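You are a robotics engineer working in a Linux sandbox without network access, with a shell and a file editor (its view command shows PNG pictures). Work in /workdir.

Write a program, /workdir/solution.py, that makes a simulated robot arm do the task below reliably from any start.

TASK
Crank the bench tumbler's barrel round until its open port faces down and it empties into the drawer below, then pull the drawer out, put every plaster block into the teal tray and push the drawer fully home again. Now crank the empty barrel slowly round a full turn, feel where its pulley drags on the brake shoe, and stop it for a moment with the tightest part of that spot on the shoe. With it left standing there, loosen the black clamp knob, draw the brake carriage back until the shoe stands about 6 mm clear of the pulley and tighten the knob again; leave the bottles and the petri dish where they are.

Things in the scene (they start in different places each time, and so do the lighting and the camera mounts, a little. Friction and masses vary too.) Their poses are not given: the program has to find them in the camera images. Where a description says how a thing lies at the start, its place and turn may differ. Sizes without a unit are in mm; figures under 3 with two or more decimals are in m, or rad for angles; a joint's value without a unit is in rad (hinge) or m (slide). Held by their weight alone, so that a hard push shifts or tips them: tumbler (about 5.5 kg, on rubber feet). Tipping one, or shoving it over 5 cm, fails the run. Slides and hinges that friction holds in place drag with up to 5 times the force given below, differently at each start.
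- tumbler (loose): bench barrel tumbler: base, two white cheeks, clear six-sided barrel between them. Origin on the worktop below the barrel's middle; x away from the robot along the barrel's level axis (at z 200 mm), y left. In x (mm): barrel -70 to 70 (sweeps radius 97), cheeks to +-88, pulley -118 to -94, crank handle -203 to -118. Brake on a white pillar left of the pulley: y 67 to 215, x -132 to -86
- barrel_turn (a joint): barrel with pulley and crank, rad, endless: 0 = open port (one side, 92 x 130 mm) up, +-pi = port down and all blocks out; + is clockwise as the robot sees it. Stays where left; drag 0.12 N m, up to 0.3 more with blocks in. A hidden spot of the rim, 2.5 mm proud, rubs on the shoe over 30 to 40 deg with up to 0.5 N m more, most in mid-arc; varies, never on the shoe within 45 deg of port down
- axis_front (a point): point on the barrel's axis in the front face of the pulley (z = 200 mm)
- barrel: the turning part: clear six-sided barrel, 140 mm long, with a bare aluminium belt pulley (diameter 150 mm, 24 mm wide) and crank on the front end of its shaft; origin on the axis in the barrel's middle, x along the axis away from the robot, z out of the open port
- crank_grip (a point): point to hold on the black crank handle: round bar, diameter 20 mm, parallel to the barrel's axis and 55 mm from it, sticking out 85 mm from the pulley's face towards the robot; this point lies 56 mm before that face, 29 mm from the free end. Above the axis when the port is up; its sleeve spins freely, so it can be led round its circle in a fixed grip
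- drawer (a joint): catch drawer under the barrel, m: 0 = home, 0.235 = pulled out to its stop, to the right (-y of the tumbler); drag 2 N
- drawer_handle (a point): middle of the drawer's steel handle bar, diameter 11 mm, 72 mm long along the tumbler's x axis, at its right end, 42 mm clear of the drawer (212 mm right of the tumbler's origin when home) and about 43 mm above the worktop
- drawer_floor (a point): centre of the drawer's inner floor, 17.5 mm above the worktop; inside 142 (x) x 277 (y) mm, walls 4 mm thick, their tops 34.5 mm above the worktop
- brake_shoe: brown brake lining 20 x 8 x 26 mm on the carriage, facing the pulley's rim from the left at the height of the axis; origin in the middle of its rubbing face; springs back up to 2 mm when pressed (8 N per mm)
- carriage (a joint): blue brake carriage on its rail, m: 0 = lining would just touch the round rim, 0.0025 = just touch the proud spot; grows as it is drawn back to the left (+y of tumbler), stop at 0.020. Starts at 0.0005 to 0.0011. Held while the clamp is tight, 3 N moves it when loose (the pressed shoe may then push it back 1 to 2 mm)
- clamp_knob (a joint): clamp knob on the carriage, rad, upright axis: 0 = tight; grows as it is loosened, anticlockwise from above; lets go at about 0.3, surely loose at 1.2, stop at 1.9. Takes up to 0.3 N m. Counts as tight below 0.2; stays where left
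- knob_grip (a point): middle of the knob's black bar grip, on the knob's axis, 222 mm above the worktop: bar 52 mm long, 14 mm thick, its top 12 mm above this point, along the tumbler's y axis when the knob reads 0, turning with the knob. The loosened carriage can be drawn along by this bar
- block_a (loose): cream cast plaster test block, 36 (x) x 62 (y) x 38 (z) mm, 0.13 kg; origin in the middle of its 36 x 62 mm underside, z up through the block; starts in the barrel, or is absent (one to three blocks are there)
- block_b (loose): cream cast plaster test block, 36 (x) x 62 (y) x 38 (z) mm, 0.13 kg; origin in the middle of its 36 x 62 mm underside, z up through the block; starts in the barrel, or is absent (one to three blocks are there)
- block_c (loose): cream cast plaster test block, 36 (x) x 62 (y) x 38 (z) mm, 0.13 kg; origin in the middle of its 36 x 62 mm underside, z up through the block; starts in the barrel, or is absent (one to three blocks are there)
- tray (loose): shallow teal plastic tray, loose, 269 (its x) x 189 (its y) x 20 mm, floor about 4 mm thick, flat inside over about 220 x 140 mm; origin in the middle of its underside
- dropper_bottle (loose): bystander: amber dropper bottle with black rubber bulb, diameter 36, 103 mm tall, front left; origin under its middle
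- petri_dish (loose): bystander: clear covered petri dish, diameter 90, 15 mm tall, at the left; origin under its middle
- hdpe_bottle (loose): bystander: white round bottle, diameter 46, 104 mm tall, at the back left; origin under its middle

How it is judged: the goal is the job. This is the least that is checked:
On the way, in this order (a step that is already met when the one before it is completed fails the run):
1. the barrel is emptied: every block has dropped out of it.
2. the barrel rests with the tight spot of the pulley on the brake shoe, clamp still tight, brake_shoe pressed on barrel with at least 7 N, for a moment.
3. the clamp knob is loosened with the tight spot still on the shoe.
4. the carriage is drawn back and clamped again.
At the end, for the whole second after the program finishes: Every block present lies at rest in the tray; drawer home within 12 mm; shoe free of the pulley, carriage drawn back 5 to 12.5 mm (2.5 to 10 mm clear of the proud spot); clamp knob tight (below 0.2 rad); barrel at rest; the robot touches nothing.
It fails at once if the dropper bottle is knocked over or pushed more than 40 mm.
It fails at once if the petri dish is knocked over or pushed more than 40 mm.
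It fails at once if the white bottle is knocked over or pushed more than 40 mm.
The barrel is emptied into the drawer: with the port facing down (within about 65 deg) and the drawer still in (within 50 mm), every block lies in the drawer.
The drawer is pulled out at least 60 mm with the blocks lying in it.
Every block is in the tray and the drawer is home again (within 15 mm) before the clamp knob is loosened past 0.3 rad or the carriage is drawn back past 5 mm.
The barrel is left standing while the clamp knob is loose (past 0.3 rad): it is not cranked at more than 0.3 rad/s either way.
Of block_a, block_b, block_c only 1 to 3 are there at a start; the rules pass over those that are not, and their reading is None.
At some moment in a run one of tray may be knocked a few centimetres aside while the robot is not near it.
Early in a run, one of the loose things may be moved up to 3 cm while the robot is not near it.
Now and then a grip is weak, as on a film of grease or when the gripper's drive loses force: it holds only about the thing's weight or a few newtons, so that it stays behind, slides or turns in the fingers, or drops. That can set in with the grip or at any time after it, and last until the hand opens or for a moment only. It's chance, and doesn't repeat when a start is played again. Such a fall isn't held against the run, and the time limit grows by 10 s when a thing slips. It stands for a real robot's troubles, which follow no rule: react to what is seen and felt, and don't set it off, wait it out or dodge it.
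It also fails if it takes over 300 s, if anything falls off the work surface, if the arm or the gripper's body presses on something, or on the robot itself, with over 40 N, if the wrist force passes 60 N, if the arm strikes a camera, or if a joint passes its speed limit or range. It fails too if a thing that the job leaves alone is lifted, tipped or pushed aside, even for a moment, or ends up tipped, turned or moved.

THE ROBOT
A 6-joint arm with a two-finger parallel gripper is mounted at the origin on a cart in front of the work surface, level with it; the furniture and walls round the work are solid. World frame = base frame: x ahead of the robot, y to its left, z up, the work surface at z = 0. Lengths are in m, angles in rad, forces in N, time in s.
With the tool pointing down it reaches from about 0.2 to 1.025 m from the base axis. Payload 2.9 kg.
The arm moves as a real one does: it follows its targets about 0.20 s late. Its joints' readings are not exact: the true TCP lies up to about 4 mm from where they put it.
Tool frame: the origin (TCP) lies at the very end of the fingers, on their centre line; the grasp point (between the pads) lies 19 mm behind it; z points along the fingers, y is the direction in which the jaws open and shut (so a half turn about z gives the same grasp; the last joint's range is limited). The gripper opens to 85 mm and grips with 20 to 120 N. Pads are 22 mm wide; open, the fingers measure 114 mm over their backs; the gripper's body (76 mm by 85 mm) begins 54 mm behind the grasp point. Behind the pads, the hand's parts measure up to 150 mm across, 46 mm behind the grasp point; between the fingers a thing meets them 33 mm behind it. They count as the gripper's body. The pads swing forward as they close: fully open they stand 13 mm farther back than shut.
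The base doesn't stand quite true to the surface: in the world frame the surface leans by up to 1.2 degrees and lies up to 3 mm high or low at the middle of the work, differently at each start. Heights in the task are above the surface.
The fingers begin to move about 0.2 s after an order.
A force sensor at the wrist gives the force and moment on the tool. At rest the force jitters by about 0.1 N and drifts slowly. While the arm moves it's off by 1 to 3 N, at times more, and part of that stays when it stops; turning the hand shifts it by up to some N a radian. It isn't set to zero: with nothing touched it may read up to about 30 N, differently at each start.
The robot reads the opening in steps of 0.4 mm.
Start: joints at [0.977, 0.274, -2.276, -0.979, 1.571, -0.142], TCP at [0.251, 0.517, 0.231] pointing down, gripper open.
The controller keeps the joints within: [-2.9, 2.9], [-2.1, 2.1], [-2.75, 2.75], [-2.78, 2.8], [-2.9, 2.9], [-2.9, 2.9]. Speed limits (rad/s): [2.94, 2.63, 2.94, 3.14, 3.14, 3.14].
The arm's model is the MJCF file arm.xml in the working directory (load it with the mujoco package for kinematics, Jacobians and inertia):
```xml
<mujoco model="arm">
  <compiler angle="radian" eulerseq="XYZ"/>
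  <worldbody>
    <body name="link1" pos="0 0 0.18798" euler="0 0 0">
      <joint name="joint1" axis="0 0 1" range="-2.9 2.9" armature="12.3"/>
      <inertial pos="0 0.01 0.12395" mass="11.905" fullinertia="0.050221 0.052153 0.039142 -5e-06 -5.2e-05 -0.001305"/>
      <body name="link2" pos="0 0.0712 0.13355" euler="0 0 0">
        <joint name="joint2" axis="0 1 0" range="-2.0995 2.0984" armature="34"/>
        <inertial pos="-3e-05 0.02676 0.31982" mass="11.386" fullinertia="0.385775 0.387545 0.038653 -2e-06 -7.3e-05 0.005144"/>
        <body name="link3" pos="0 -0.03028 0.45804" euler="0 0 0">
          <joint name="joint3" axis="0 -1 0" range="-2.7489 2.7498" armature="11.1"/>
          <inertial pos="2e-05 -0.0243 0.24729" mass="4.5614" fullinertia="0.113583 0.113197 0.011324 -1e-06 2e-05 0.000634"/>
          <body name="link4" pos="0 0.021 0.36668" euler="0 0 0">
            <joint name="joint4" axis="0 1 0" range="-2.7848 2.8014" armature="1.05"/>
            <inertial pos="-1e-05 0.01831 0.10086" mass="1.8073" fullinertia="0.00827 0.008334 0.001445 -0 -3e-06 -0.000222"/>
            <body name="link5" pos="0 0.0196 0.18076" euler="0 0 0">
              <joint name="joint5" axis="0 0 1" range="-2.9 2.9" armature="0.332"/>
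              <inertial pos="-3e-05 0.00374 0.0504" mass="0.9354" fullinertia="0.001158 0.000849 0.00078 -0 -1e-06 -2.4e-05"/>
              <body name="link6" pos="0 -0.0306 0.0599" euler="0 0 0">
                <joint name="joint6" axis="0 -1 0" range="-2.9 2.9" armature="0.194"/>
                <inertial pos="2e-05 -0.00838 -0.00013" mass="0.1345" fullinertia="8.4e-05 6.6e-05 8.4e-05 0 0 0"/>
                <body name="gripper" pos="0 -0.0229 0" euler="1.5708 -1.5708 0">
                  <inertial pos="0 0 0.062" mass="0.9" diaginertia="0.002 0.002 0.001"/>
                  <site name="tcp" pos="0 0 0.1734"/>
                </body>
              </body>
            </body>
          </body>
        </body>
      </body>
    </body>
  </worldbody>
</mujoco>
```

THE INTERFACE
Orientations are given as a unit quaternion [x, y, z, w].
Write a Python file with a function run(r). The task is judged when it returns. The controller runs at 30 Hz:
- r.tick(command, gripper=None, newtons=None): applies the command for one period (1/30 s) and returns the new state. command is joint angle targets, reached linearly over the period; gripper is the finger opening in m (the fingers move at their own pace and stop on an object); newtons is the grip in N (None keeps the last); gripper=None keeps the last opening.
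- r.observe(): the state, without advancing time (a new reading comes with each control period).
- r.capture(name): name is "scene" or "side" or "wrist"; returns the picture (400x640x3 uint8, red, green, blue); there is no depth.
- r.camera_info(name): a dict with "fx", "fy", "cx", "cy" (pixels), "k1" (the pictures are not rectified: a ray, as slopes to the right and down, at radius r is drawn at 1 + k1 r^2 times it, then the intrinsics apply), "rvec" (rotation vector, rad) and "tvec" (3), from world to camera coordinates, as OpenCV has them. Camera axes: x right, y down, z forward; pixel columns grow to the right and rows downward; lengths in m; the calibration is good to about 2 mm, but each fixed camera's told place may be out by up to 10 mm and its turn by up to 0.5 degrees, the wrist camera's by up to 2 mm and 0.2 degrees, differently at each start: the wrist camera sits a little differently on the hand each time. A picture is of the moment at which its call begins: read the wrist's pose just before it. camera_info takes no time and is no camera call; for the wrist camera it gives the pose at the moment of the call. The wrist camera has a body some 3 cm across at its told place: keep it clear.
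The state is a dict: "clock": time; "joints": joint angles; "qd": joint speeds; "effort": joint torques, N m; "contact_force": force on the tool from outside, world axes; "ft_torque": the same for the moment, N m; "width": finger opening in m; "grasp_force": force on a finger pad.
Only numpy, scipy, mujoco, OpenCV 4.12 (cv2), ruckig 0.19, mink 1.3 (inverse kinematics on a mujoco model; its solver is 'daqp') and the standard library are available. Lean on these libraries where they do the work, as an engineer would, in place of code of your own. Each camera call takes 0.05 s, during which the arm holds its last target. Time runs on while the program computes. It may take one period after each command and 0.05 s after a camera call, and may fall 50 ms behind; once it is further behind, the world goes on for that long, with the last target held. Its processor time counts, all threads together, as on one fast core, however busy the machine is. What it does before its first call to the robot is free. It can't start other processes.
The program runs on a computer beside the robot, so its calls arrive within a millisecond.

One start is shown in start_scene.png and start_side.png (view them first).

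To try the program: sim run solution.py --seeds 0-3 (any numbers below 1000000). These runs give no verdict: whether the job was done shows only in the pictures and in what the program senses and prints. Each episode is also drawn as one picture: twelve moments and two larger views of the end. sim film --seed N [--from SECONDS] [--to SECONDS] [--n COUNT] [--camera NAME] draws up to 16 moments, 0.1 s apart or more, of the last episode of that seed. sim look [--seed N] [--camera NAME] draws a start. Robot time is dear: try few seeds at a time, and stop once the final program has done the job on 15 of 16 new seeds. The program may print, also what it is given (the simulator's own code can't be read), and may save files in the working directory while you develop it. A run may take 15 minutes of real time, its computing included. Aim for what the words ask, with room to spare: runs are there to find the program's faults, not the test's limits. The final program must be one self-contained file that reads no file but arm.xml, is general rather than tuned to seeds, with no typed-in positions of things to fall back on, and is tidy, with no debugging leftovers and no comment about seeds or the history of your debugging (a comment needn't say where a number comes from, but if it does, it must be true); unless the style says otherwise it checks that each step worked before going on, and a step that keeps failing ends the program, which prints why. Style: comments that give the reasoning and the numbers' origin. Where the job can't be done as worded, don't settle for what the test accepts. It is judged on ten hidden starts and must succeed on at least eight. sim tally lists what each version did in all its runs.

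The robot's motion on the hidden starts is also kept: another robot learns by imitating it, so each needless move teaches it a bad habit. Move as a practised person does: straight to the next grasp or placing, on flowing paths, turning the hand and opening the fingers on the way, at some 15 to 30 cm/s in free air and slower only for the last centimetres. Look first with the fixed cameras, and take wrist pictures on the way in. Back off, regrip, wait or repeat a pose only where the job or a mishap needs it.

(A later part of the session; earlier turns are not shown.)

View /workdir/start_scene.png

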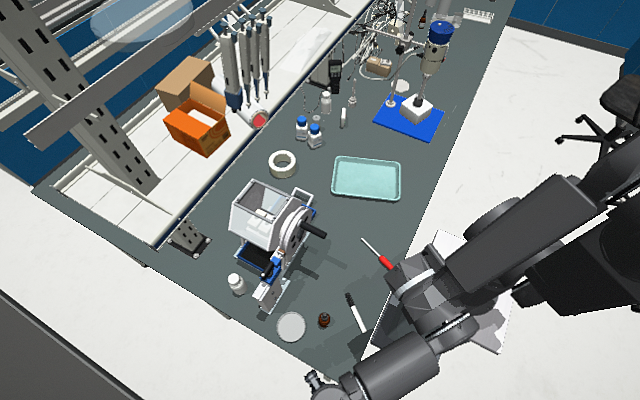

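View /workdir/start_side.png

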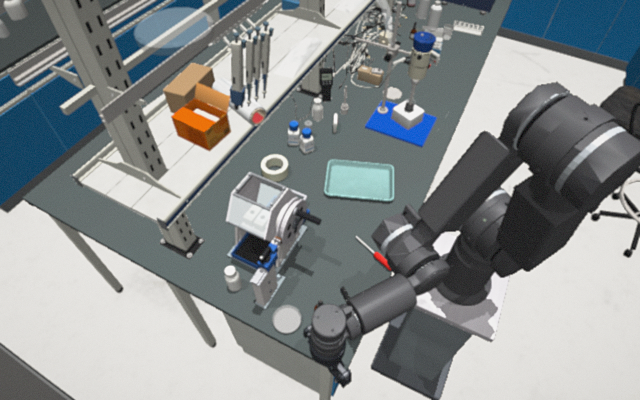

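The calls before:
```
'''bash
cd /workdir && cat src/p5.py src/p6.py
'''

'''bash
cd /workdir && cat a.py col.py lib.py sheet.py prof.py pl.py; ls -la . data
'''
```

```text

# ------------------------------------------------------------------------------------- grips on the blocks

NEAREST_REACH = 0.44  # nearer than this, with the hand pointing down, the elbow is folded to its stop
BLOCK_NEWTONS = 22  # ample for 0.13 kg, yet a block that lands early slides in the pads rather than jams


@functools.cache
def hand_points(opening):
    """Points on the outside of the fingers, their links, the body and the camera, in the tool's frame."""
    half, back = opening * 500, pad_setback(opening) * 1000
    side = np.vstack([box((-11, 0, 11), (half, half + 8), (-back, -back - 15)),
                      box((-14, 14), (half, half + 14.5), (-back - 30,)),
                      box((-19, 19), (half + 27,), (-back - 42,)), box((-19, 19), (75,), (-65, -85))])
    return np.vstack([side, side * [1, -1, 1], box((-38, 38), (-43, 43), (-73, -130, -200, -260)),
                      box((57, 87), (-39, -8), (-128, -158))])


def heading_of(R):
    return np.arctan2(R[1, 0], R[0, 0])


def wrist_turns_to(position, R):
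    """Whether the hand, pointing down, has this heading with joint 6 well off its stops."""
    return abs(wrap(np.arctan2(position[1], position[0]) - 0.15 - heading_of(R))) < 2.4


class Grip:
    """A way to hold a block: the TCP's pose, the block's size between the pads, and the opening to come with."""

    def __init__(self, block, position, R, size, opening):
        self.block, self.position, self.R = block, position, R
        self.size, self.opening = size, opening
        self.room = None  # the least gap between the hand and anything else


def plan_grip(blocks, obstacles, heading, pace):
    """The roomiest grip on any of the blocks; of those with room enough, the plainest and the least turned.

    obstacles(points) is the distance from everything but the blocks.
    """
    options = []
    for block in blocks:
        covered = any(other.centre[2] > block.centre[2] + 0.006 and other.distance(block.centre + 0.03 * Z) < 0.012
                      for other in blocks)
        for axis, sign, tilt in itertools.product(range(3), (1, -1), (0, 0.35, -0.35)):
            across = sign * block.R[:, axis]
            if abs(across[2]) > 0.72:
                continue
            down = unit(across * across[2] - Z)
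            R = np.c_[np.cross(across, down), across, down] @ turn(tilt * Y)
            if not wrist_turns_to(block.centre, R):
                continue
            size = 2 * Block.HALF[axis]
            top = np.abs(block.R.T @ R[:, 2]) @ Block.HALF
            cost = 30 * covered + 0.6 * abs(wrap(heading_of(R) - heading)) + 4 * abs(tilt) + 3 * abs(across[2])
            for depth, aside, gap in itertools.product((0.025, 0.016), (0, 0.008, -0.008), (0.010, 0.005)):
                position = block.centre + R @ [aside, 0, max(depth - top, -0.008) + pad_setback(size)]
                options.append((cost + 130 * abs(aside) - 60 * depth, Grip(block, position, R, size, size + 2 * gap)))
    # Costs are in mm of room, and room beyond 6 mm is worth nothing, so a roomy grip ends the search.
    best, best_worth = None, -np.inf
    for cost, grip in sorted(options, key=lambda option: option[0]):
        if 6 - cost <= best_worth:
            break
        pads = hand_points(grip.size)[np.abs(hand_points(grip.size)[:, 2]) < 0.025]  # they swing down as they close
        points = np.vstack([hand_points(grip.opening), pads]) @ grip.R.T + grip.position
        grip.room = min([obstacles(points).min(), (grip.opening - grip.size) / 2 - 0.001]
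                        + [other.distance(points).min() for other in blocks if other is not grip.block])
        worth = 1000 * min(grip.room, 0.006) - cost
        if worth > best_worth:
            best, best_worth = grip, worth
        pace()
    return best


def plan_placing(grip, tray, placed, obstacles):
    """The hand's pose that sets the block down in the tray, and the block as it will lie there.

    The places run along the tray so that three blocks fit at any heading.  The block is let go 2 mm above
    the floor, which is about how well that height is known.
    """
    held = Block(grip.R.T @ (grip.block.centre - grip.position), grip.R.T @ grip.block.R)
    # Level the face of the block that is nearest to lying down.
    face = max((s * axis for axis in grip.block.R.T for s in (1, -1)), key=lambda normal: normal @ tray.R[:, 2])
    levelled = Rotation.align_vectors([tray.R[:, 2]], [face])[0].as_matrix() @ grip.R
    options = []
    for swing in np.radians(np.arange(-90, 91, 15)):
        R = turn(swing * tray.R[:, 2]) @ levelled
        height = np.abs(tray.R[:, 2] @ R @ held.R) @ Block.HALF
        for x, y in itertools.product((-0.068, 0, 0.068), (-0.025, 0, 0.025)):
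            block = Block(tray([x, y, TRAY_FLOOR_Z + height]), R @ held.R)
            position = block.centre - R @ held.centre + 0.002 * Z
            margin = (TRAY_FLAT - np.abs(tray.local(block(Block.CORNERS))[:, :2])).min()
            cramped = max(NEAREST_REACH + 0.02 - np.hypot(*position[:2]), 0)
            cost = (-1000 * min(margin, 0.02) + 5 * abs(swing) + 30 * np.linalg.norm(position - grip.position)
                    + 1000 * cramped + 100 * (not wrist_turns_to(position, R)))
            options.append((cost, position, R, block))
    # As for the grips, costs are in mm and only so much room is of worth.
    best, best_worth = None, -np.inf
    for cost, position, R, block in sorted(options, key=lambda option: option[0]):
        if 28 - cost <= best_worth:
            break
        points = np.vstack([hand_points(grip.size + 0.014) @ R.T + position, block(Block.CORNERS),
                            block(Block.CORNERS * [1, 0, 1])])
        room = min([obstacles(points).min()] + [other.distance(points).min() for other in placed]
                   + [block.distance(other(Block.CORNERS)).min() for other in placed])
        worth = 2000 * min(room, 0.014) - cost
        if worth > best_worth:
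            best, best_worth = (position, R, block), worth
    return best


# --------------------------------------------------------------------------------------------------- job

TRIES = 4
# Pointing straight down, the arm cannot fold tightly enough to lead the crank round.  With the wrist
# flipped and the hand leaning 35 degrees towards the pulley it can, and the camera faces the pulley.
CRANK_TILT = np.radians(35)
# Each part is approached by a standoff, where the wrist picture is taken, and a point just clear of it.
CRANK_STANDOFF, CRANK_NEAR = np.array([-0.03, 0, 0.11]), np.array([-0.015, 0, 0.055])
HANDLE_STANDOFF, HANDLE_NEAR = np.array([-0.015, 0, 0.11]), np.array([-0.004, 0, 0.05])
KNOB_STANDOFF, KNOB_NEAR = np.array([0, 0.04, 0.085]), np.array([0, 0.01, 0.04])  # the rail's end is in sight
# The wrist flips with the hand pointing to the right, so between crank and drawer it must clear the barrel's top.
BOW_OVER_BARREL = np.array([-0.05, -0.07, 0.21])
CARRIAGE_GOAL = 0.0085  # the proud spot's 2.5 mm and 6 mm of clearance
KNOB_LOOSE = 1.4  # surely loose from 1.2, stop at 1.9
# For each part, the opening that it reads in the grip (the pads sink in by about 1 mm) and the force to grip with.
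CRANK_GRIP, HANDLE_GRIP, KNOB_GRIP = (0.019, 45), (0.010, 30), (0.013, 90)


def find_tight_spot(angles, drags):
    """The middle of the arc of raised drag, the plain drag and what the spot adds (N at the handle), or None."""
    grid = np.arange(angles[0] + 0.25, angles[-1] - 0.25, np.radians(0.5))
    drag = gaussian_filter1d(np.interp(grid, np.maximum.accumulate(angles), drags), 4)
    # The arc is at most 0.7 rad long; only one that was passed whole counts.
    peak = np.where((grid > angles[0] + 0.7) & (grid < angles[-1] - 0.7), drag, -np.inf).argmax()
    around = np.abs(grid - grid[peak])
    plain = np.median(drag[(around > 0.42) & (around < 0.9)])
    extra = drag[peak] - plain
    # The flanks are steep, so they fix the middle better than the flat top does.
    low = np.flatnonzero(drag < plain + extra / 2)
    if extra < 3 or not low[0] < peak < low[-1]:
        return None
    begin, end = grid[low[low < peak][-1]], grid[low[low > peak][0]]
    return ((begin + end) / 2, plain, extra) if 0.2 < end - begin < 0.7 else None


class Job:
    def __init__(self, robot):
        self.arm = Arm(robot)
        views = [self.arm.look("scene"), self.arm.look("side")]
        self.tumbler = locate_tumbler(views)
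        self.tray = locate_tray(views)
        self.angle = 0.0  # the barrel's turn
        self.measured = False  # whether the wrist camera has fixed the tumbler's frame yet
        self.home = self.drawer = None  # the drawer's frame when home, and now
        self.placed = []  # the blocks in the tray, in the tray's frame

    def run(self):
        self.empty_barrel()
        self.move_blocks(self.open_drawer())
        self.close_drawer()
        self.bring_spot_to_shoe()
        self.set_brake()
        print("done")

    # Taking, holding and leaving a part

    def head_for(self, standoff, near, bow=(0, 0, 0)):
        """Queue the way in; its last, slow stretch gives the time to take a picture and measure it."""
        self.arm.move(standoff, overlap=0.45, bow=self.tumbler.R @ bow)
        self.arm.move(near, 0.1, overlap=0.4)

    def read(self, measure, what):
        """Measure from a wrist picture taken on the way, or failing that from one taken at rest."""
        for _ in range(3):
            result = measure(self.arm.look())
            if result is not None:
                return result
            self.arm.halt()
            self.arm.shift(0.025 * Z)
            self.arm.run()
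            self.arm.wait(0.2)
        raise Failure(f"the wrist camera cannot make out {what}")

    def take(self, grip, *free):
        """Run down the queued last stretch and close the fingers; returns whether they hold the part."""
        self.arm.run(until=0.5)
        self.arm.tare()
        return self.arm.run_guarded(10, 0.05) and self.close_on(grip, *free)

    def close_on(self, grip, *free):
        """Close the fingers, giving way along `free`; a grip that is in place but feels weak is taken once more."""
        arm = self.arm
        width, newtons = grip
        for again in (False, True):
            if again:
                print("the grip feels weak")
                self.let_go(width + 0.016)
            arm.jaws(0.0, newtons)
            arm.wait(0.15)  # the fingers have not begun to move yet
            if arm.state["grasp_force"] < 1:
                arm.tare()
            for _ in range(24):
                if free:
                    arm.give(*free)
                arm.tick()
                if arm.state["grasp_force"] > 0.8 * newtons:
                    break
            arm.wait(0.07)
            if self.holds(grip) or abs(arm.width - width) > 0.004:
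                break
        return self.holds(grip)

    def holds(self, grip):
        width, newtons = grip
        return abs(self.arm.width - width) < 0.004 and self.arm.state["grasp_force"] > 0.5 * newtons

    def let_go(self, opening):
        """Open the fingers, and wait until they are off the part."""
        arm = self.arm
        off = min(arm.width + 0.006, 0.084)
        arm.jaws(min(max(opening, off + 0.002), 0.085))
        for _ in range(20):
            arm.tick()
            if arm.width > off:
                break

    def work(self, grip, free, done=lambda: False):
        """Follow the queued legs with a part in hand, giving way along `free`; returns whether the grip held."""
        arm = self.arm
        while arm.time_left > 0 and not done():
            arm.give(*free)
            arm.tick()
            if not self.holds(grip) or np.linalg.norm(arm.force) > 40:
                arm.stop()
                return False
        arm.stop()
        return True

    # The crank

    def crank_posture(self, offset=(0, 0, 0)):
        R = self.tumbler.R @ hand(np.pi, CRANK_TILT)
        grip = self.tumbler(CRANK_AXIS + CRANK_RADIUS * spoke(self.angle) + offset)
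        return self.arm.solve(grip + GRASP_DEPTH * R[:, 2], R, flipped=True)

    def see_front(self, view):
        """Take the tumbler's frame and the barrel's turn from a picture, if it shows them."""
        seen = measure_front(view, self.tumbler, not self.measured, self.arm.pace)
        if seen is not None:
            self.tumbler, self.angle = seen[0], self.angle + wrap(seen[1] - self.angle)
        return seen

    def take_crank(self, bow):
        arm = self.arm
        for _ in range(TRIES):
            arm.jaws(0.045 if self.measured else 0.06)
            # The handle hides the least of the pulley from high up, and the lower it stands the more so.
            higher = 0.012 * (1 - np.cos(self.angle)) * Z
            self.head_for(self.crank_posture(CRANK_STANDOFF + higher), self.crank_posture(CRANK_NEAR), bow)
            arm.run(until=0.6 + 10 * higher[2])
            self.read(self.see_front, "the pulley")
            arm.move(self.crank_posture(CRANK_NEAR), overlap=1)
            if not self.measured:  # a second, closer look, in case the tumbler has just been moved
                self.see_front(arm.look())
                self.measured = True
            arm.move(self.crank_posture(), NEAR_SPEED, overlap=0.3)
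            if self.take(CRANK_GRIP, self.tumbler.R[:, 1]):
                return
            print("missed the crank")
            self.leave_crank()
            bow = (0, 0, 0)
        raise Failure("cannot get hold of the crank")

    def crank(self, to, speed):
        """Lead the handle round to an angle; returns the angles passed and the drags, or None on a slip.

        The circle's centre gives way to the radial and axial forces.  If it has to go far, the handle has
        slid in the pads, and the angles can no longer be trusted.
        """
        arm, T = self.arm, self.tumbler.R
        R, start, way = arm.forward(arm.q)[1], self.angle, np.sign(to - self.angle)
        ramp = Ramp(abs(to - start), speed, 1.2, 5)
        centre = first_centre = arm.base[:3] - CRANK_RADIUS * T @ spoke(start)
        t, rate, felt = 0.0, 1.0, []
        while t < ramp.duration + 0.2:
            t += rate * DT
            self.angle = start + way * ramp(t)
            out = unit((arm.tcp - centre) @ T * [0, 1, 1])
            centre = centre + arm.give(T @ out, T[:, 0])
            arm.base = arm.solve(centre + CRANK_RADIUS * T @ spoke(self.angle), R, q=arm.q)
            felt.append((self.angle + wrap(np.arctan2(-out[1], out[2]) - self.angle),
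                         -way * arm.force @ T @ np.cross(X, out)))
            arm.tick()
            note('crank',*felt[-1],arm.force@T@out,arm.force@T[:,0],*(centre-first_centre)@T)
            # Slow down while the side force is high, to let the centre catch up.
            side = np.hypot(arm.force @ T @ out, arm.force @ T[:, 0])
            rate += 0.3 * (np.clip(2 - side / 18, 0.2, 1) - rate)
            if (not self.holds(CRANK_GRIP) or np.linalg.norm(arm.force) > 45
< truncated lines 301-453 >
...        blocks = self.survey_drawer()
                if self.travel > 0.16:
                    return blocks
            arm.shift(max(0.12 - arm.goal[2], 0) * Z)
            arm.run()
            self.read(self.see_drawer, "the drawer")
            arm.move(self.handle_posture(self.drawer, HANDLE_NEAR + 0.02 * Z))
        raise Failure("cannot pull the drawer out")

    def close_drawer(self):
        arm = self.arm
        for _ in range(TRIES):
            held = self.slide_drawer(pull=False)
            arm.move(self.handle_posture(self.drawer, HANDLE_STANDOFF + 0.015 * Z))
            arm.run(until=0.4 if held else 0)
            self.read(self.see_drawer, "the drawer")
            print(f"the drawer is {1000 * self.travel:.1f} mm from home")
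            if self.travel < 0.006:
                return
            arm.move(self.handle_posture(self.drawer, HANDLE_NEAR + 0.02 * Z))
        raise Failure("cannot push the drawer home")

    # The blocks

    def ground(self, points):
        """These points dropped onto the bench."""
        return self.home(self.home.local(points) * [1, 1, 0])

    def see_tray(self, views, height=0.0):
        self.tray = measure_tray(views, self.tray, self.arm.pace, height) or self.tray

    def in_tray(self, block):
        """Whether the block is down in the tray, not on its rim or propped against it from outside."""
        corners = self.tray.local(block(Block.CORNERS))
        return np.all(np.abs(corners[:, :2]) < TRAY_HALF - 0.008) and corners[:, 2].min() < 0.014

    def note_placed(self, block):
        self.placed.append(Block(self.tray.local(block.centre), self.tray.R.T @ block.R))

    def blocks_in_tray(self):
        return [Block(self.tray(block.centre), self.tray.R @ block.R) for block in self.placed]

    def fixtures(self, points):
        """Distance from the tumbler and from the drawer with its handle."""
        t, d = self.home.local(points), self.drawer.local(points)
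        walls = np.maximum(box_distance(d, (-0.075, -0.167, 0), (0.075, 0.118, DRAWER_RIM_Z)),
                           -box_distance(d, (-0.071, -0.160, DRAWER_FLOOR_Z), (0.071, 0.114, 1)))
        return np.min([walls, box_distance(d, (-0.042, -0.218, 0.03), (0.042, -0.165, 0.049)),
                       box_distance(t, (-0.12, -0.10, 0), (0.09, 0.22, 0.30))], axis=0)

    def obstacles(self, points):
        """Distance from all that a hand must avoid in picking a block, the other loose blocks apart."""
        tray = box_distance(self.tray.local(points), np.r_[-TRAY_HALF, 0], np.r_[TRAY_HALF, TRAY_RIM_Z])
        return np.min([self.fixtures(points), self.home.local(points)[:, 2], tray]
                      + [block.distance(points) for block in self.blocks_in_tray()], axis=0)

    def drawer_places(self):
        return self.drawer(list(itertools.product(np.arange(-0.06, 0.061, 0.005), np.arange(-0.15, 0.101, 0.005),
                                                  [DRAWER_FLOOR_Z])))

    def places_round(self, point):
        """Spots on whatever lies within 14 cm of a point, short of the tumbler and of the clutter behind the drawer."""
        near = np.arange(-0.14, 0.141, 0.005)
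        spots = self.ground(point + np.array(list(itertools.product(near, near, [0]))))
        t, d = self.home.local(spots), self.drawer.local(spots)
        in_drawer = box_distance(d, (-0.075, -0.167, -1), (0.075, 0.118, 1)) < 0
        in_tray = np.all(np.abs(self.tray.local(spots)[:, :2]) < TRAY_HALF, axis=1)
        spots += np.where(in_drawer, DRAWER_FLOOR_Z, in_tray * TRAY_FLOOR_Z)[:, None] * Z
        return spots[(t[:, 1] < -0.11) & (t[:, 0] < 0.08)]

    def survey_drawer(self):
        """Rise over the open drawer and find the blocks in it, from two pictures taken on the way."""
        arm = self.arm
        arm.jaws(0.082)
        arm.move(arm.solve(self.drawer([-0.025, -0.07, 0.15]), self.drawer.R @ hand(0)), 0.16, overlap=0.4)
        arm.run(until=0.7)
        views = [arm.look()]
        arm.run(until=0.25)
        views.append(arm.look())
        if self.see_drawer(views[1]) is None:
            self.read(self.see_drawer, "the drawer")
        return find_blocks(views, self.drawer_places(), arm.pace)

    def survey_round(self, point, known):
        """After a mishap, look again at all that lies round a point; returns the blocks outside the tray."""
        arm = self.arm
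        arm.jaws(0.085)
        over = unit(point * [1, 1, 0]) * max(np.hypot(*point[:2]) - 0.03, NEAREST_REACH + 0.02)
        over = self.home(np.minimum(self.home.local(over) * [1, 1, 0], [1, -0.24, 1]))  # clear of the barrel
        arm.shift(max(0.14 - arm.goal[2], 0) * Z)
        views = []
        for side in (-0.08, 0):
            arm.move(arm.solve(over + [0, side, 0.25], self.home.R @ hand(0)), overlap=0.4)
            arm.run()
            views.append(arm.look())
        self.see_tray(views, 0.003)
        self.see_drawer(views[1])
        seen = find_blocks(views, self.places_round(point), arm.pace)

        def elsewhere(blocks):
            return [block for block in blocks if np.abs(block.centre - point)[:2].max() > 0.12
                    and all(other.distance(block.centre) > 0 for other in seen)]

        blocks, self.placed = seen + elsewhere(known + self.blocks_in_tray()), []
        for block in filter(self.in_tray, blocks):
            self.note_placed(block)
        print('survey',[(self.drawer.local(b.centre),b.R[2],self.in_tray(b)) for b in blocks])
        return [block for block in blocks if not self.in_tray(block)]

    def over(self, position, R, height):
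        """The posture that lies back along the fingers from this pose, at a height above the bench."""
        return self.arm.solve(position - R[:, 2] * max(height - self.home.local(position)[2], 0.04) / -R[2, 2], R)

    def pick(self, grip):
        """Come down on the block and grip it; returns whether it is held."""
        arm = self.arm
        tight = grip.room < 0.004
        arm.jaws(grip.opening)
        arm.move(arm.solve(grip.position - 0.04 * grip.R[:, 2], grip.R), 0.2, overlap=0.45)
        arm.move(arm.solve(grip.position, grip.R), 0.04 if tight else NEAR_SPEED, overlap=0.1 if tight else 0.3)
        arm.run(until=0.9 if tight else 0.5)
        arm.tare()
        if not arm.run_guarded(7, 0.05):
            return False
        # The tray may have been knocked; the time the fingers take to close is free for looking.
        arm.jaws(0.0, BLOCK_NEWTONS)
        arm.tick()
        self.see_tray([arm.look("scene"), arm.look("side")])
        return self.close_on((grip.size - 0.001, BLOCK_NEWTONS))

    def carry(self, grip, others):
        """Lift the block, carry it to the tray and set it down; returns it as placed, or None if it fell."""
        arm = self.arm

        def still_held(until):
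            while arm.time_left > until and arm.width > grip.size - 0.008:
                arm.tick()
            return arm.width > grip.size - 0.008

        # It goes low, so as not to fall far if it slips: 25 mm over the drawer's handle and the other blocks.
        tops = [self.home.local(block(Block.CORNERS))[:, 2].max() for block in others + self.blocks_in_tray()]
        bottom = self.home.local(grip.block(Block.CORNERS))[:, 2].min()
        height = self.home.local(grip.position)[2] + max(max(tops + [0.049]) + 0.025 - bottom, 0.03)
        arm.move(self.over(grip.position, grip.R, height), 0.2)
        arm.tick()
        position, R, block = plan_placing(grip, self.tray, self.blocks_in_tray(), self.fixtures)
        arm.move(self.over(position, R, height), overlap=0.38)
        if not still_held(0.45):
            return None
        # A last look at the tray from close by; the place moves with it.
        before = self.tray
        self.see_tray([arm.look()], 0.002)
        print('tray moved',self.tray.p-before.p)
        position, R = self.tray(before.local(position)), self.tray.R @ before.R.T @ R
        block = Block(self.tray(before.local(block.centre)), self.tray.R @ before.R.T @ block.R)
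        if np.linalg.norm(self.tray.origin - before.origin) > 0.01:
            arm.move(self.over(position, R, height), overlap=1)
        arm.move(arm.solve(position + 0.014 * Z, R), 0.2, overlap=0.35)
        arm.move(arm.solve(position, R), 0.04, overlap=0.25)
        if not still_held(0.7):
            return None
        arm.tare()
        arm.run_guarded(5, 0)
        if not still_held(0):
            return None
        self.let_go(grip.size + 0.014)
        arm.move(self.over(position, R, max(height, 0.11)))
        return block

    def lies_in_tray(self, block):
        """Check on a block just put down, as the hand rises from it, and note its place."""
        arm = self.arm
        while (arm.tcp - block.centre)[2] < 0.055 and arm.time_left > 0:
            arm.tick()
        seen, mark = fit_block([arm.look()], block, False, arm.pace)
        print(f'placed {mark:.2f}', self.tray.local(seen.centre), seen.centre - block.centre)
        if mark > 0.5 and self.in_tray(seen):
            self.note_placed(seen)
        return mark > 0.5 and self.in_tray(seen)

    def move_blocks(self, blocks):
        arm = self.arm
        count, put_down = len(blocks), None
        print(f"{count} block(s) in the drawer")
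        if count == 0:
            raise Failure("no block has come out of the barrel")
        for _ in range(count + 1 + 2 * TRIES):
            # Set off for the next block, or for the drawer's handle, before checking on the last one.
            grip = plan_grip(blocks, self.obstacles, arm.goal[5], arm.pace) if blocks else None
            far = grip is None or np.linalg.norm((arm.goal[:3] - grip.position)[:2]) > 0.08 or put_down is not None
            if grip is None:
                self.head_for(self.handle_posture(self.drawer, HANDLE_STANDOFF),
                              self.handle_posture(self.drawer, HANDLE_NEAR))
            elif far:
                self.head_for(self.over(grip.position, grip.R, 0.125), self.over(grip.position, grip.R, 0.09))
            last, put_down = put_down, None
            if last is not None and not self.lies_in_tray(last):
                print("a block does not lie as it was put")
                arm.halt()
                blocks = self.survey_round(last.centre, blocks)
                continue
            arm.jaws(0.04 if grip is None else grip.opening)
            if far:
                arm.run(until=0.55)
            if grip is None:
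                view = arm.look()
                self.see_drawer(view)
                if len(self.placed) >= count and not find_blocks([view], self.drawer_places(), arm.pace):
                    return
                arm.halt()
                arm.shift(0.04 * Z)
                blocks = self.survey_drawer() or self.survey_round((self.drawer(-0.08 * Y) + self.tray.origin) / 2, [])
                if not blocks and len(self.placed) < count:
                    raise Failure("a block is lost")
            else:
                blocks, put_down = self.move_block(grip, [b for b in blocks if b is not grip.block], far)
        raise Failure("cannot get every block into the tray")

    def move_block(self, grip, others, look_first):
        """Try to move a block to the tray; returns the blocks left outside it, and this one if it was put down."""
        arm, block = self.arm, grip.block
        if look_first:
            seen, mark = fit_block([arm.look()], block, np.abs(block.R[2]).max() > 0.995, arm.pace)
            print(f'refit {mark:.2f}', seen.centre - block.centre)
            if mark < 0.35 or np.linalg.norm(seen.centre - block.centre) > 0.012:
                print("a block has shifted")
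                arm.halt()
                return self.survey_round(block.centre, others), None
            moved = seen.R @ block.R.T
            grip.block, grip.R = seen, moved @ grip.R
            grip.position = seen.centre + moved @ (grip.position - block.centre)
        print(f'grip size {grip.size:.3f} room {grip.room:.4f} head {heading_of(grip.R):.2f}', self.drawer.local(grip.block.centre), grip.block.R[2])
        if not self.pick(grip):
            print("missed a block")
            self.let_go(grip.opening)
            arm.move(self.over(grip.position, grip.R, 0.12))
            return self.survey_round(block.centre, others), None
        put_down = self.carry(grip, others)
        if put_down is None:
            print("a block slipped from the fingers")
            where = arm.tcp
            arm.halt()
            return self.survey_round(where, others), None
        return others, put_down

    # The brake

    def knob_posture(self, frame, travel, knob, offset=(0, 0, 0)):
        # The fingertips stay 4 mm above the carriage's post; the camera is on the barrel's side, well above it.
        return self.arm.solve(frame(KNOB + travel * Y - 0.0045 * Z + offset), frame.R @ hand(knob - np.pi / 2))

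    def set_brake(self):
        arm = self.arm
        frame, travel, knob = self.tumbler, CARRIAGE_START, 0.0
        arm.run(until=0.55)
        for attempt in range(TRIES + 1):
            frame, travel, knob = self.read(
                lambda view: measure_brake(view, frame, travel, knob, attempt > 0, arm.pace), "the clamp knob")
            print(f"the carriage is at {1000 * travel:.1f} mm, the knob at {knob:.2f} rad")
            drawn_back = abs(travel - CARRIAGE_GOAL) < 0.002
            if drawn_back and knob < 0.1:
                return
            if attempt == TRIES:
                raise Failure("cannot set and clamp the brake carriage")
            arm.move(self.knob_posture(frame, travel, knob, 0.03 * Z), 0.2, overlap=0.5)
            arm.move(self.knob_posture(frame, travel, knob), 0.06, overlap=0.25)
            held = self.take(KNOB_GRIP, frame.R @ turn(knob * Z) @ X)
            if held:
                # The fingers flex, so the hand goes a little further than the knob and the carriage have to.
                tight = arm.goal - [0, 0, 0, 0, 0, knob + 0.02]
                if not drawn_back:
                    pull = CARRIAGE_GOAL - travel
                    pull = np.r_[(pull + 0.0008 * np.sign(pull)) * frame.R[:, 1], 0, 0, 0]
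                    arm.move(arm.goal + [0, 0, 0, 0, 0, KNOB_LOOSE - knob], 0.22)
                    arm.move(arm.goal + pull, 0.018, overlap=0.15)
                    tight = tight + pull
                arm.move(tight, 0.22, overlap=0.1)
                held = self.work(KNOB_GRIP, (frame.R[:, 0], frame.R[:, 2]))
                arm.wait(0.15)
            if not held:
                print("the knob was missed or has slipped")
            self.let_go(0.04)
            arm.shift(0.035 * Z, 0.2)
            arm.move(self.knob_posture(frame, CARRIAGE_START, 0, KNOB_STANDOFF), 0.2, overlap=0.35)
            arm.run()
            arm.wait(0.2)


def run(r):
    try:
        Job(r).run()
    except Failure as failure:
        print(f"giving up: {failure}")
```

```text
from col import *
class R0(Sim):
    pass
def trial(F,kind,bow,ang=np.pi):
    j=Job.__new__(Job); j.tumbler=F; j.angle=ang; j.arm=A
    c={'cd':j.crank_posture(),'ck':j.crank_posture(),'dc':j.handle_posture(F),'sc':np.array([.2508,.517,.2308,1.571,1.571,1.119])}[kind]
    q=A.joints(c,np.array([np.arctan2(c[1],c[0]),.4,-1.8,0,0,0])); a=Arm(Sim(q)); j.arm=a; log=[]
    tick=a.robot.tick
    def t(*x): s=tick(*x); log.append(s); return s
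    a.robot.tick=t
    if kind=='cd': a.shift(F.R@[-.03,0,.1]); j.head_for(j.handle_posture(F,HANDLE_STANDOFF),j.handle_posture(F,HANDLE_NEAR),bow)
    if kind=='ck': a.shift(F.R@[-.03,0,.135-.055*np.cos(ang)]); j.head_for(j.knob_posture(F,0,0,KNOB_STANDOFF),j.knob_posture(F,0,0,KNOB_NEAR),bow)
    if kind=='dc': a.move(j.handle_posture(F,HANDLE_STANDOFF+.015*Z)); a.run(.2)
    if kind in('dc','sc'): j.head_for(j.crank_posture(CRANK_STANDOFF+.012*(1-np.cos(ang))*Z),j.crank_posture(CRANK_NEAR),bow)
    a.run(); P=np.array([A.forward(s['joints'])[0] for s in log])
    cl=min(clear(s['joints'],F,ang,.045)+(round(s['clock'],1),) for s in log[18:-12:2])
    return cl,round(float(np.max(np.abs([s['qd'] for s in log])/JOINT_SPEEDS)),2),round(float(np.linalg.norm(np.diff(P,axis=0),axis=1).max()*30),2),round(len(log)/30,1),round(float((JOINT_RANGES-np.abs([s['joints'] for s in log]).max(0)).min()),2)
Fs=[Frame([x,y,0,0,0,w]) for x,y,w in ((.53,.18,-.1),(.57,.03,.15),(.57,.03,-.1),(.68,.03,-.1),(.68,.19,.15))]
def ev(k):
    r=[trial(F,*k) for F in Fs]; return k,min(x[0] for x in r),[max(x[i] for x in r) for i in (1,2,3)],min(x[4] for x in r)
from multiprocessing import Pool
K=[(k,b) for b in ([-.05,-.07,.21],[-.05,-.08,.225],[-.04,-.04,.22],[-.07,-.06,.21]) for k in ('cd','dc')]+[('sc',[0,0,0],0)]+[('ck',[-.02,0,.035],a) for a in (0,1.57,2.3,4,4.7)]
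for r in Pool(4).map(ev,K): print(r)
from lib import *
from fake import Sim
A=Arm(Sim([0.977, 0.274, -2.276, -0.979, 1.571, -0.142]))
def spheres(q,w=.06):
    p,R=A.forward(q); xp=A.data.xpos; xm=A.data.xmat.reshape(-1,3,3); S=[]
    def seg(a,b,r,n,tag): S.extend([(a+(b-a)*k,r,tag) for k in np.linspace(0,1,n)])
    seg(xp[3],xp[4],.055,6,'fore'); seg(xp[4]-.06*xm[4][:,1],xp[4]+.03*xm[4][:,1],.062,3,'j4'); seg(xp[5]-.13*xm[5][:,2],xp[5]+.06*xm[5][:,2],.046,6,'link')
    seg(p-.255*R[:,2],p-.11*R[:,2],.044,6,'wrist'); S.append((p+R@[.072,-.0235,-.143],.025,'cam'))
    for s in (-1,1):
        S.append((p+R@[0,s*(w/2+.012),-.065],.022,'knuckle')); seg(p+R@[0,s*(w/2+.006),-.01],p+R@[0,s*(w/2+.008),-.04],.012,3,'finger')
    return S
def dbox(p,lo,hi): return np.linalg.norm(np.maximum(np.maximum(np.array(lo)-p,p-hi),0),axis=1)
def dcyl(p,x0,x1,y,z,r): return np.hypot(np.maximum(np.maximum(x0-p[:,0],p[:,0]-x1),0),np.maximum(np.hypot(p[:,1]-y,p[:,2]-z)-r,0))
def dseg(p,a,b): k=np.clip((p-a)@(b-a)/((b-a)@(b-a)),0,1); return np.linalg.norm(p-a-k[:,None]*(b-a),axis=1)
def clear(q,F,ang,w=.06,fingers=True):
    S=[s for s in spheres(q,w) if fingers or s[2]!='finger']; P=np.array([s[0] for s in S]); r=np.array([s[1] for s in S]); p=F.local(P); h=.055*spoke(ang); tags=np.array([s[2] for s in S])
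    D={'barrel':dcyl(p,-.088,.088,0,.2,.1),'pulley':dcyl(p,-.121,-.09,0,.2,.076),'pillar':dbox(p,[-.132,.067,0],[-.086,.222,.2]),'knob':dbox(p,[-.12,.1,0],[-.09,.18,.235]),'cheek':dbox(p,[-.09,-.08,0],[.09,.08,.2]),
       'crank':np.where(np.isin(tags,['finger','knuckle']),1,dcyl(p,-.203,-.118,h[1],.2+h[2],.01)),'table':P[:,2]-.11*(P[:,1]>.22)*(P[:,0]>.33)*(tags!='finger'),'shelf':dbox(P,[.84,-1,0],[1.2,.5,1.])}
    xp=A.data.xpos; xm=A.data.xmat.reshape(-1,3,3); own=np.isin(tags,['wrist','cam','finger','knuckle','link'])
    D['upper']=np.where(own,dseg(P,xp[2]+.04*xm[2][:,1],xp[2]+.04*xm[2][:,1]+.458*xm[2][:,2])-.06,1); D['base']=np.where(own,dseg(P,np.zeros(3),np.array([0,0,.32]))-.09,1)
    D['shoulder']=np.where(own,dseg(P,xp[2]-.15*xm[2][:,1],xp[2]+.05*xm[2][:,1])-.09,1)
    D['fore']=np.where(own&(tags!='link'),dseg(P,xp[3],xp[4])-.05,1)
    k=min(D,key=lambda k:(D[k]-r).min()); i=(D[k]-r).argmin(); return round(float((D[k]-r)[i]),3),k,S[i][2]
def path(c0,c1,bow,F,ang,n=25):
    q=np.array([np.arctan2(c0[1],c0[0]),.4,-1.8,0,0,0]); o=[];Q=[]
    for s in np.linspace(0,1,n):
        q=A.joints((c0+(1-np.cos(np.pi*s))/2*(c1-c0)+np.sin(np.pi*s)*np.r_[bow,0,0,0]) if np.any(bow) else c0+s*(c1-c0),q); o.append(clear(q,F,ang)+(round(s,2),)); Q.append(q)
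    return min(o),(JOINT_RANGES-np.abs(Q).max(0)).min()
import pickle,glob
exec(''.join(open(f).read() for f in sorted(glob.glob('src/p*.py'))))
np.set_printoptions(precision=4,suppress=True,linewidth=170)
def draw(view,parts,k=3,col=(255,0,0)):
    im=cv2.resize(view.image,None,fx=k,fy=k,interpolation=cv2.INTER_CUBIC)
    for c,P in parts:
        h=cv2.convexHull(((view.project(P)+.5)*k-.5).astype(np.float32))
        cv2.polylines(im,[(h*16).astype(np.int32)],True,col,1,cv2.LINE_AA,4)
    return im
def save(ims,cols=1,name='v.png'):
    ims=list(ims)
    while len(ims)%cols: ims.append(ims[0]*0)
    cv2.imwrite(name,np.vstack([np.hstack(ims[i:i+cols]) for i in range(0,len(ims),cols)])[...,::-1])
def load(n):
    o={'T':[],'P':[],'N':[]}
    with open('data/%s.pkl'%n,'rb') as f:
        while True:
            try: a=pickle.load(f)
            except Exception: break
            o[a[0]].append(a[1:])
    return o['T'],o['P'],o['N']
class Fake:
    def __init__(s,st): s.st=st
    def observe(s): return s.st
    def camera_info(s,n): return s.p[1]
    def capture(s,n): return s.p[2]
_arm=None
def getarm(st):
    global _arm
    if _arm is None: _arm=Arm(Fake(st))
    return _arm
def view(p):
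    a=getarm(p[3]); a.robot.p=p; a.state=p[3]; return a.look(p[0])
def plot(series,w=900,h=260,title=''):
    im=np.full((h,w,3),255,np.uint8); xs=np.concatenate([s[0] for s in series]); ys=np.concatenate([s[1] for s in series])
    x0,x1,y0,y1=xs.min(),xs.max()+1e-9,ys.min(),ys.max()+1e-9
    f=lambda x,y:np.c_[45+(np.asarray(x)-x0)/(x1-x0)*(w-55),h-20-(np.asarray(y)-y0)/(y1-y0)*(h-35)]
    for y in np.linspace(y0,y1,5): p=f([x0,x1],[y,y]).astype(int); cv2.line(im,p[0],p[1],(220,220,220)); cv2.putText(im,'%.3g'%y,(0,p[0][1]+4),0,.4,(0,0,0))
    for x in np.linspace(x0,x1,9): p=f([x,x],[y0,y1]).astype(int); cv2.line(im,p[0],p[1],(220,220,220)); cv2.putText(im,'%.4g'%x,(p[0][0]-18,h-4),0,.4,(0,0,0))
    for s,c in zip(series,[(220,0,0),(0,150,0),(0,0,220),(0,0,0),(200,120,0),(150,0,200)]): cv2.polylines(im,[(f(*s)*16).astype(np.int32)],False,c,1,cv2.LINE_AA,4)
    cv2.putText(im,title,(60,12),0,.45,(0,0,0)); return im
from lib import *
import sys
T,P,N=load(sys.argv[1]); ims=[]
sel=eval(sys.argv[2]) if len(sys.argv)>2 else [i for i,p in enumerate(P) if p[0]=='wrist']
for i in sel:
    p=P[i]; v=view(p); im=p[2].copy(); cs,_=cv2.findContours((v.clear==0).astype(np.uint8),cv2.RETR_LIST,cv2.CHAIN_APPROX_SIMPLE); cv2.drawContours(im,cs,-1,(255,0,0),1)
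    cv2.putText(im,'%d %s %.1f'%(i,p[0],p[3]['clock']),(5,15),0,.5,(255,255,0)); ims.append(im)
save(ims,3)
from lib import *
import sys
T,P,N=load(sys.argv[1]); a=getarm(T[0][3]); t=np.array([x[3]['clock'] for x in T]); p=np.array([a.forward(x[3]['joints'])[0] for x in T]); F=np.array([x[3]['contact_force'] for x in T]); F-=F[0]
v=np.linalg.norm(np.gradient(p,t,axis=0),axis=1); w=np.array([x[3]['width'] for x in T]); qd=np.abs([x[3]['qd'] for x in T]).max(1); ims=[]
n=3
for i in range(n):
    k=(t>t[-1]*i/n)&(t<=t[-1]*(i+1)/n)
    ims+=[plot([(t[k],v[k]),(t[k],w[k]*2),(t[k],p[k,2]),(t[k],qd[k]/10)],1900,260,'speed red, 2*width green, z blue, qd/10 black'),plot([(t[k],F[k,j]) for j in range(3)],1900,170,'force')]
save(ims,1,'v2.png')
from lib import *
import sys
ims=[]
for n in sys.argv[1:]:
  T,P,N=load(n)
  for tag,cols in (('crank',(3,4,5)),('drawer',(2,3,4)),('knob',(2,3,4))):
    L=[x for x in N if x[1]==tag]
    if not L: continue
    t=np.array([x[0] for x in L]); cut=np.r_[0,np.flatnonzero(np.diff(t)>1)+1,len(t)]
    for a,b in zip(cut,cut[1:]):
        M=np.array([[x[0],0,*x[2:]] for x in L[a:b]])
        ims.append(plot([(M[:,0],M[:,c]) for c in cols]+([(M[:,0],M[:,2])] if tag=='crank' else [])+([(M[:,0],(M[:,-1]-M[0,-1])*10)] if tag=='knob' else []),950,250,n+' '+tag))
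save(ims,2)
.:
total 2180
drwxr-xr-x  5 agent agent   4096 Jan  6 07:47 .
drwxr-xr-x 23 root  root    4096 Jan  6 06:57 ..
-rw-r--r--  1 agent agent   1841 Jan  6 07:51 a.py
-rw-r--r--  1 agent agent   2091 Jan  1  1970 arm.xml
-rw-r--r--  1 agent agent    861 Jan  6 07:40 b.py
-rw-r--r--  1 agent agent   1333 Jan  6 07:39 cal.py
-rw-r--r--  1 agent agent   2599 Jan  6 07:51 col.py
drwxr-xr-x  2 agent agent   4096 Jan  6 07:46 data
-rw-r--r--  1 agent agent  71447 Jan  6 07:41 dev.py
-rw-r--r--  1 agent agent   3498 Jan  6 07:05 ex.py
-rw-r--r--  1 agent agent   1842 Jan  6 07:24 fake.py
-rwxr-xr-x  1 agent agent     88 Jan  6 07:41 go.sh
-rw-r--r--  1 agent agent    283 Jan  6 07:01 grab.py
-rw-r--r--  1 agent agent   1924 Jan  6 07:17 idn.py
-rw-r--r--  1 agent agent   2424 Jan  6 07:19 idn2.py
-rw-r--r--  1 agent agent   1447 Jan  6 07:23 integ.py
-rw-r--r--  1 agent agent   3703 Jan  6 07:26 job0.py
-rw-r--r--  1 agent agent    627 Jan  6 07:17 job1.py
-rw-r--r--  1 agent agent   1948 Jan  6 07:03 kin.py
-rw-r--r--  1 agent agent   2086 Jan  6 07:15 lib.py
drwxr-xr-x  2 agent agent   4096 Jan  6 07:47 pics
-rw-r--r--  1 agent agent    569 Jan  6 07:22 pl.py
-rw-r--r--  1 agent agent    636 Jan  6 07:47 prof.py
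-rw-r--r--  1 agent agent    899 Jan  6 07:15 rec.py
-rw-r--r--  1 agent agent    228 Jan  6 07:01 ren.py
-rw-r--r--  1 agent agent    444 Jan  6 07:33 sheet.py
drwxr-xr-x  2 agent agent   4096 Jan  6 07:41 src
-rw-r--r--  1 agent agent 416918 Jan  1  1970 start_scene.png
-rw-r--r--  1 agent agent 445557 Jan  1  1970 start_side.png
-rw-r--r--  1 agent agent   1763 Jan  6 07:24 t1.py
-rw-r--r--  1 agent agent    755 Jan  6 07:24 t2.py
-rw-r--r--  1 agent agent 636407 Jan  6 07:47 v.png
-rw-r--r--  1 agent agent 537722 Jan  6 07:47 v2.png

data:
total 100072
drwxr-xr-x 2 agent agent     4096 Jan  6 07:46 .
drwxr-xr-x 5 agent agent     4096 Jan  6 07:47 ..
-rw-r--r-- 1 agent agent 28017057 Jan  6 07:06 e1.pkl
-rw-r--r-- 1 agent agent  2305350 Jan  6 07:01 g0.pkl
-rw-r--r-- 1 agent agent  2305350 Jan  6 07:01 g1.pkl
-rw-r--r-- 1 agent agent  2305350 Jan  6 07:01 g10.pkl
-rw-r--r-- 1 agent agent  2305350 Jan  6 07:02 g11.pkl
-rw-r--r-- 1 agent agent  2305350 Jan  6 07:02 g12.pkl
-rw-r--r-- 1 agent agent  2305350 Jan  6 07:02 g13.pkl
-rw-r--r-- 1 agent agent  2305350 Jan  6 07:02 g14.pkl
-rw-r--r-- 1 agent agent  2305350 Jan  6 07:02 g15.pkl
-rw-r--r-- 1 agent agent  2305350 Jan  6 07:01 g2.pkl
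-rw-r--r-- 1 agent agent  2305350 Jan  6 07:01 g3.pkl
-rw-r--r-- 1 agent agent  2305350 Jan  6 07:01 g4.pkl
-rw-r--r-- 1 agent agent  2305350 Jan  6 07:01 g5.pkl
-rw-r--r-- 1 agent agent  2305350 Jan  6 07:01 g6.pkl
-rw-r--r-- 1 agent agent  2305350 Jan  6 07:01 g7.pkl
-rw-r--r-- 1 agent agent  2305350 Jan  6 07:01 g8.pkl
-rw-r--r-- 1 agent agent  2305350 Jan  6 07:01 g9.pkl
-rw-r--r-- 1 agent agent   341432 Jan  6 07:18 i5.pkl
-rw-r--r-- 1 agent agent 22181933 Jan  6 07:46 r0.pkl
-rw-r--r-- 1 agent agent 15017869 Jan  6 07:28 r3.pkl
```

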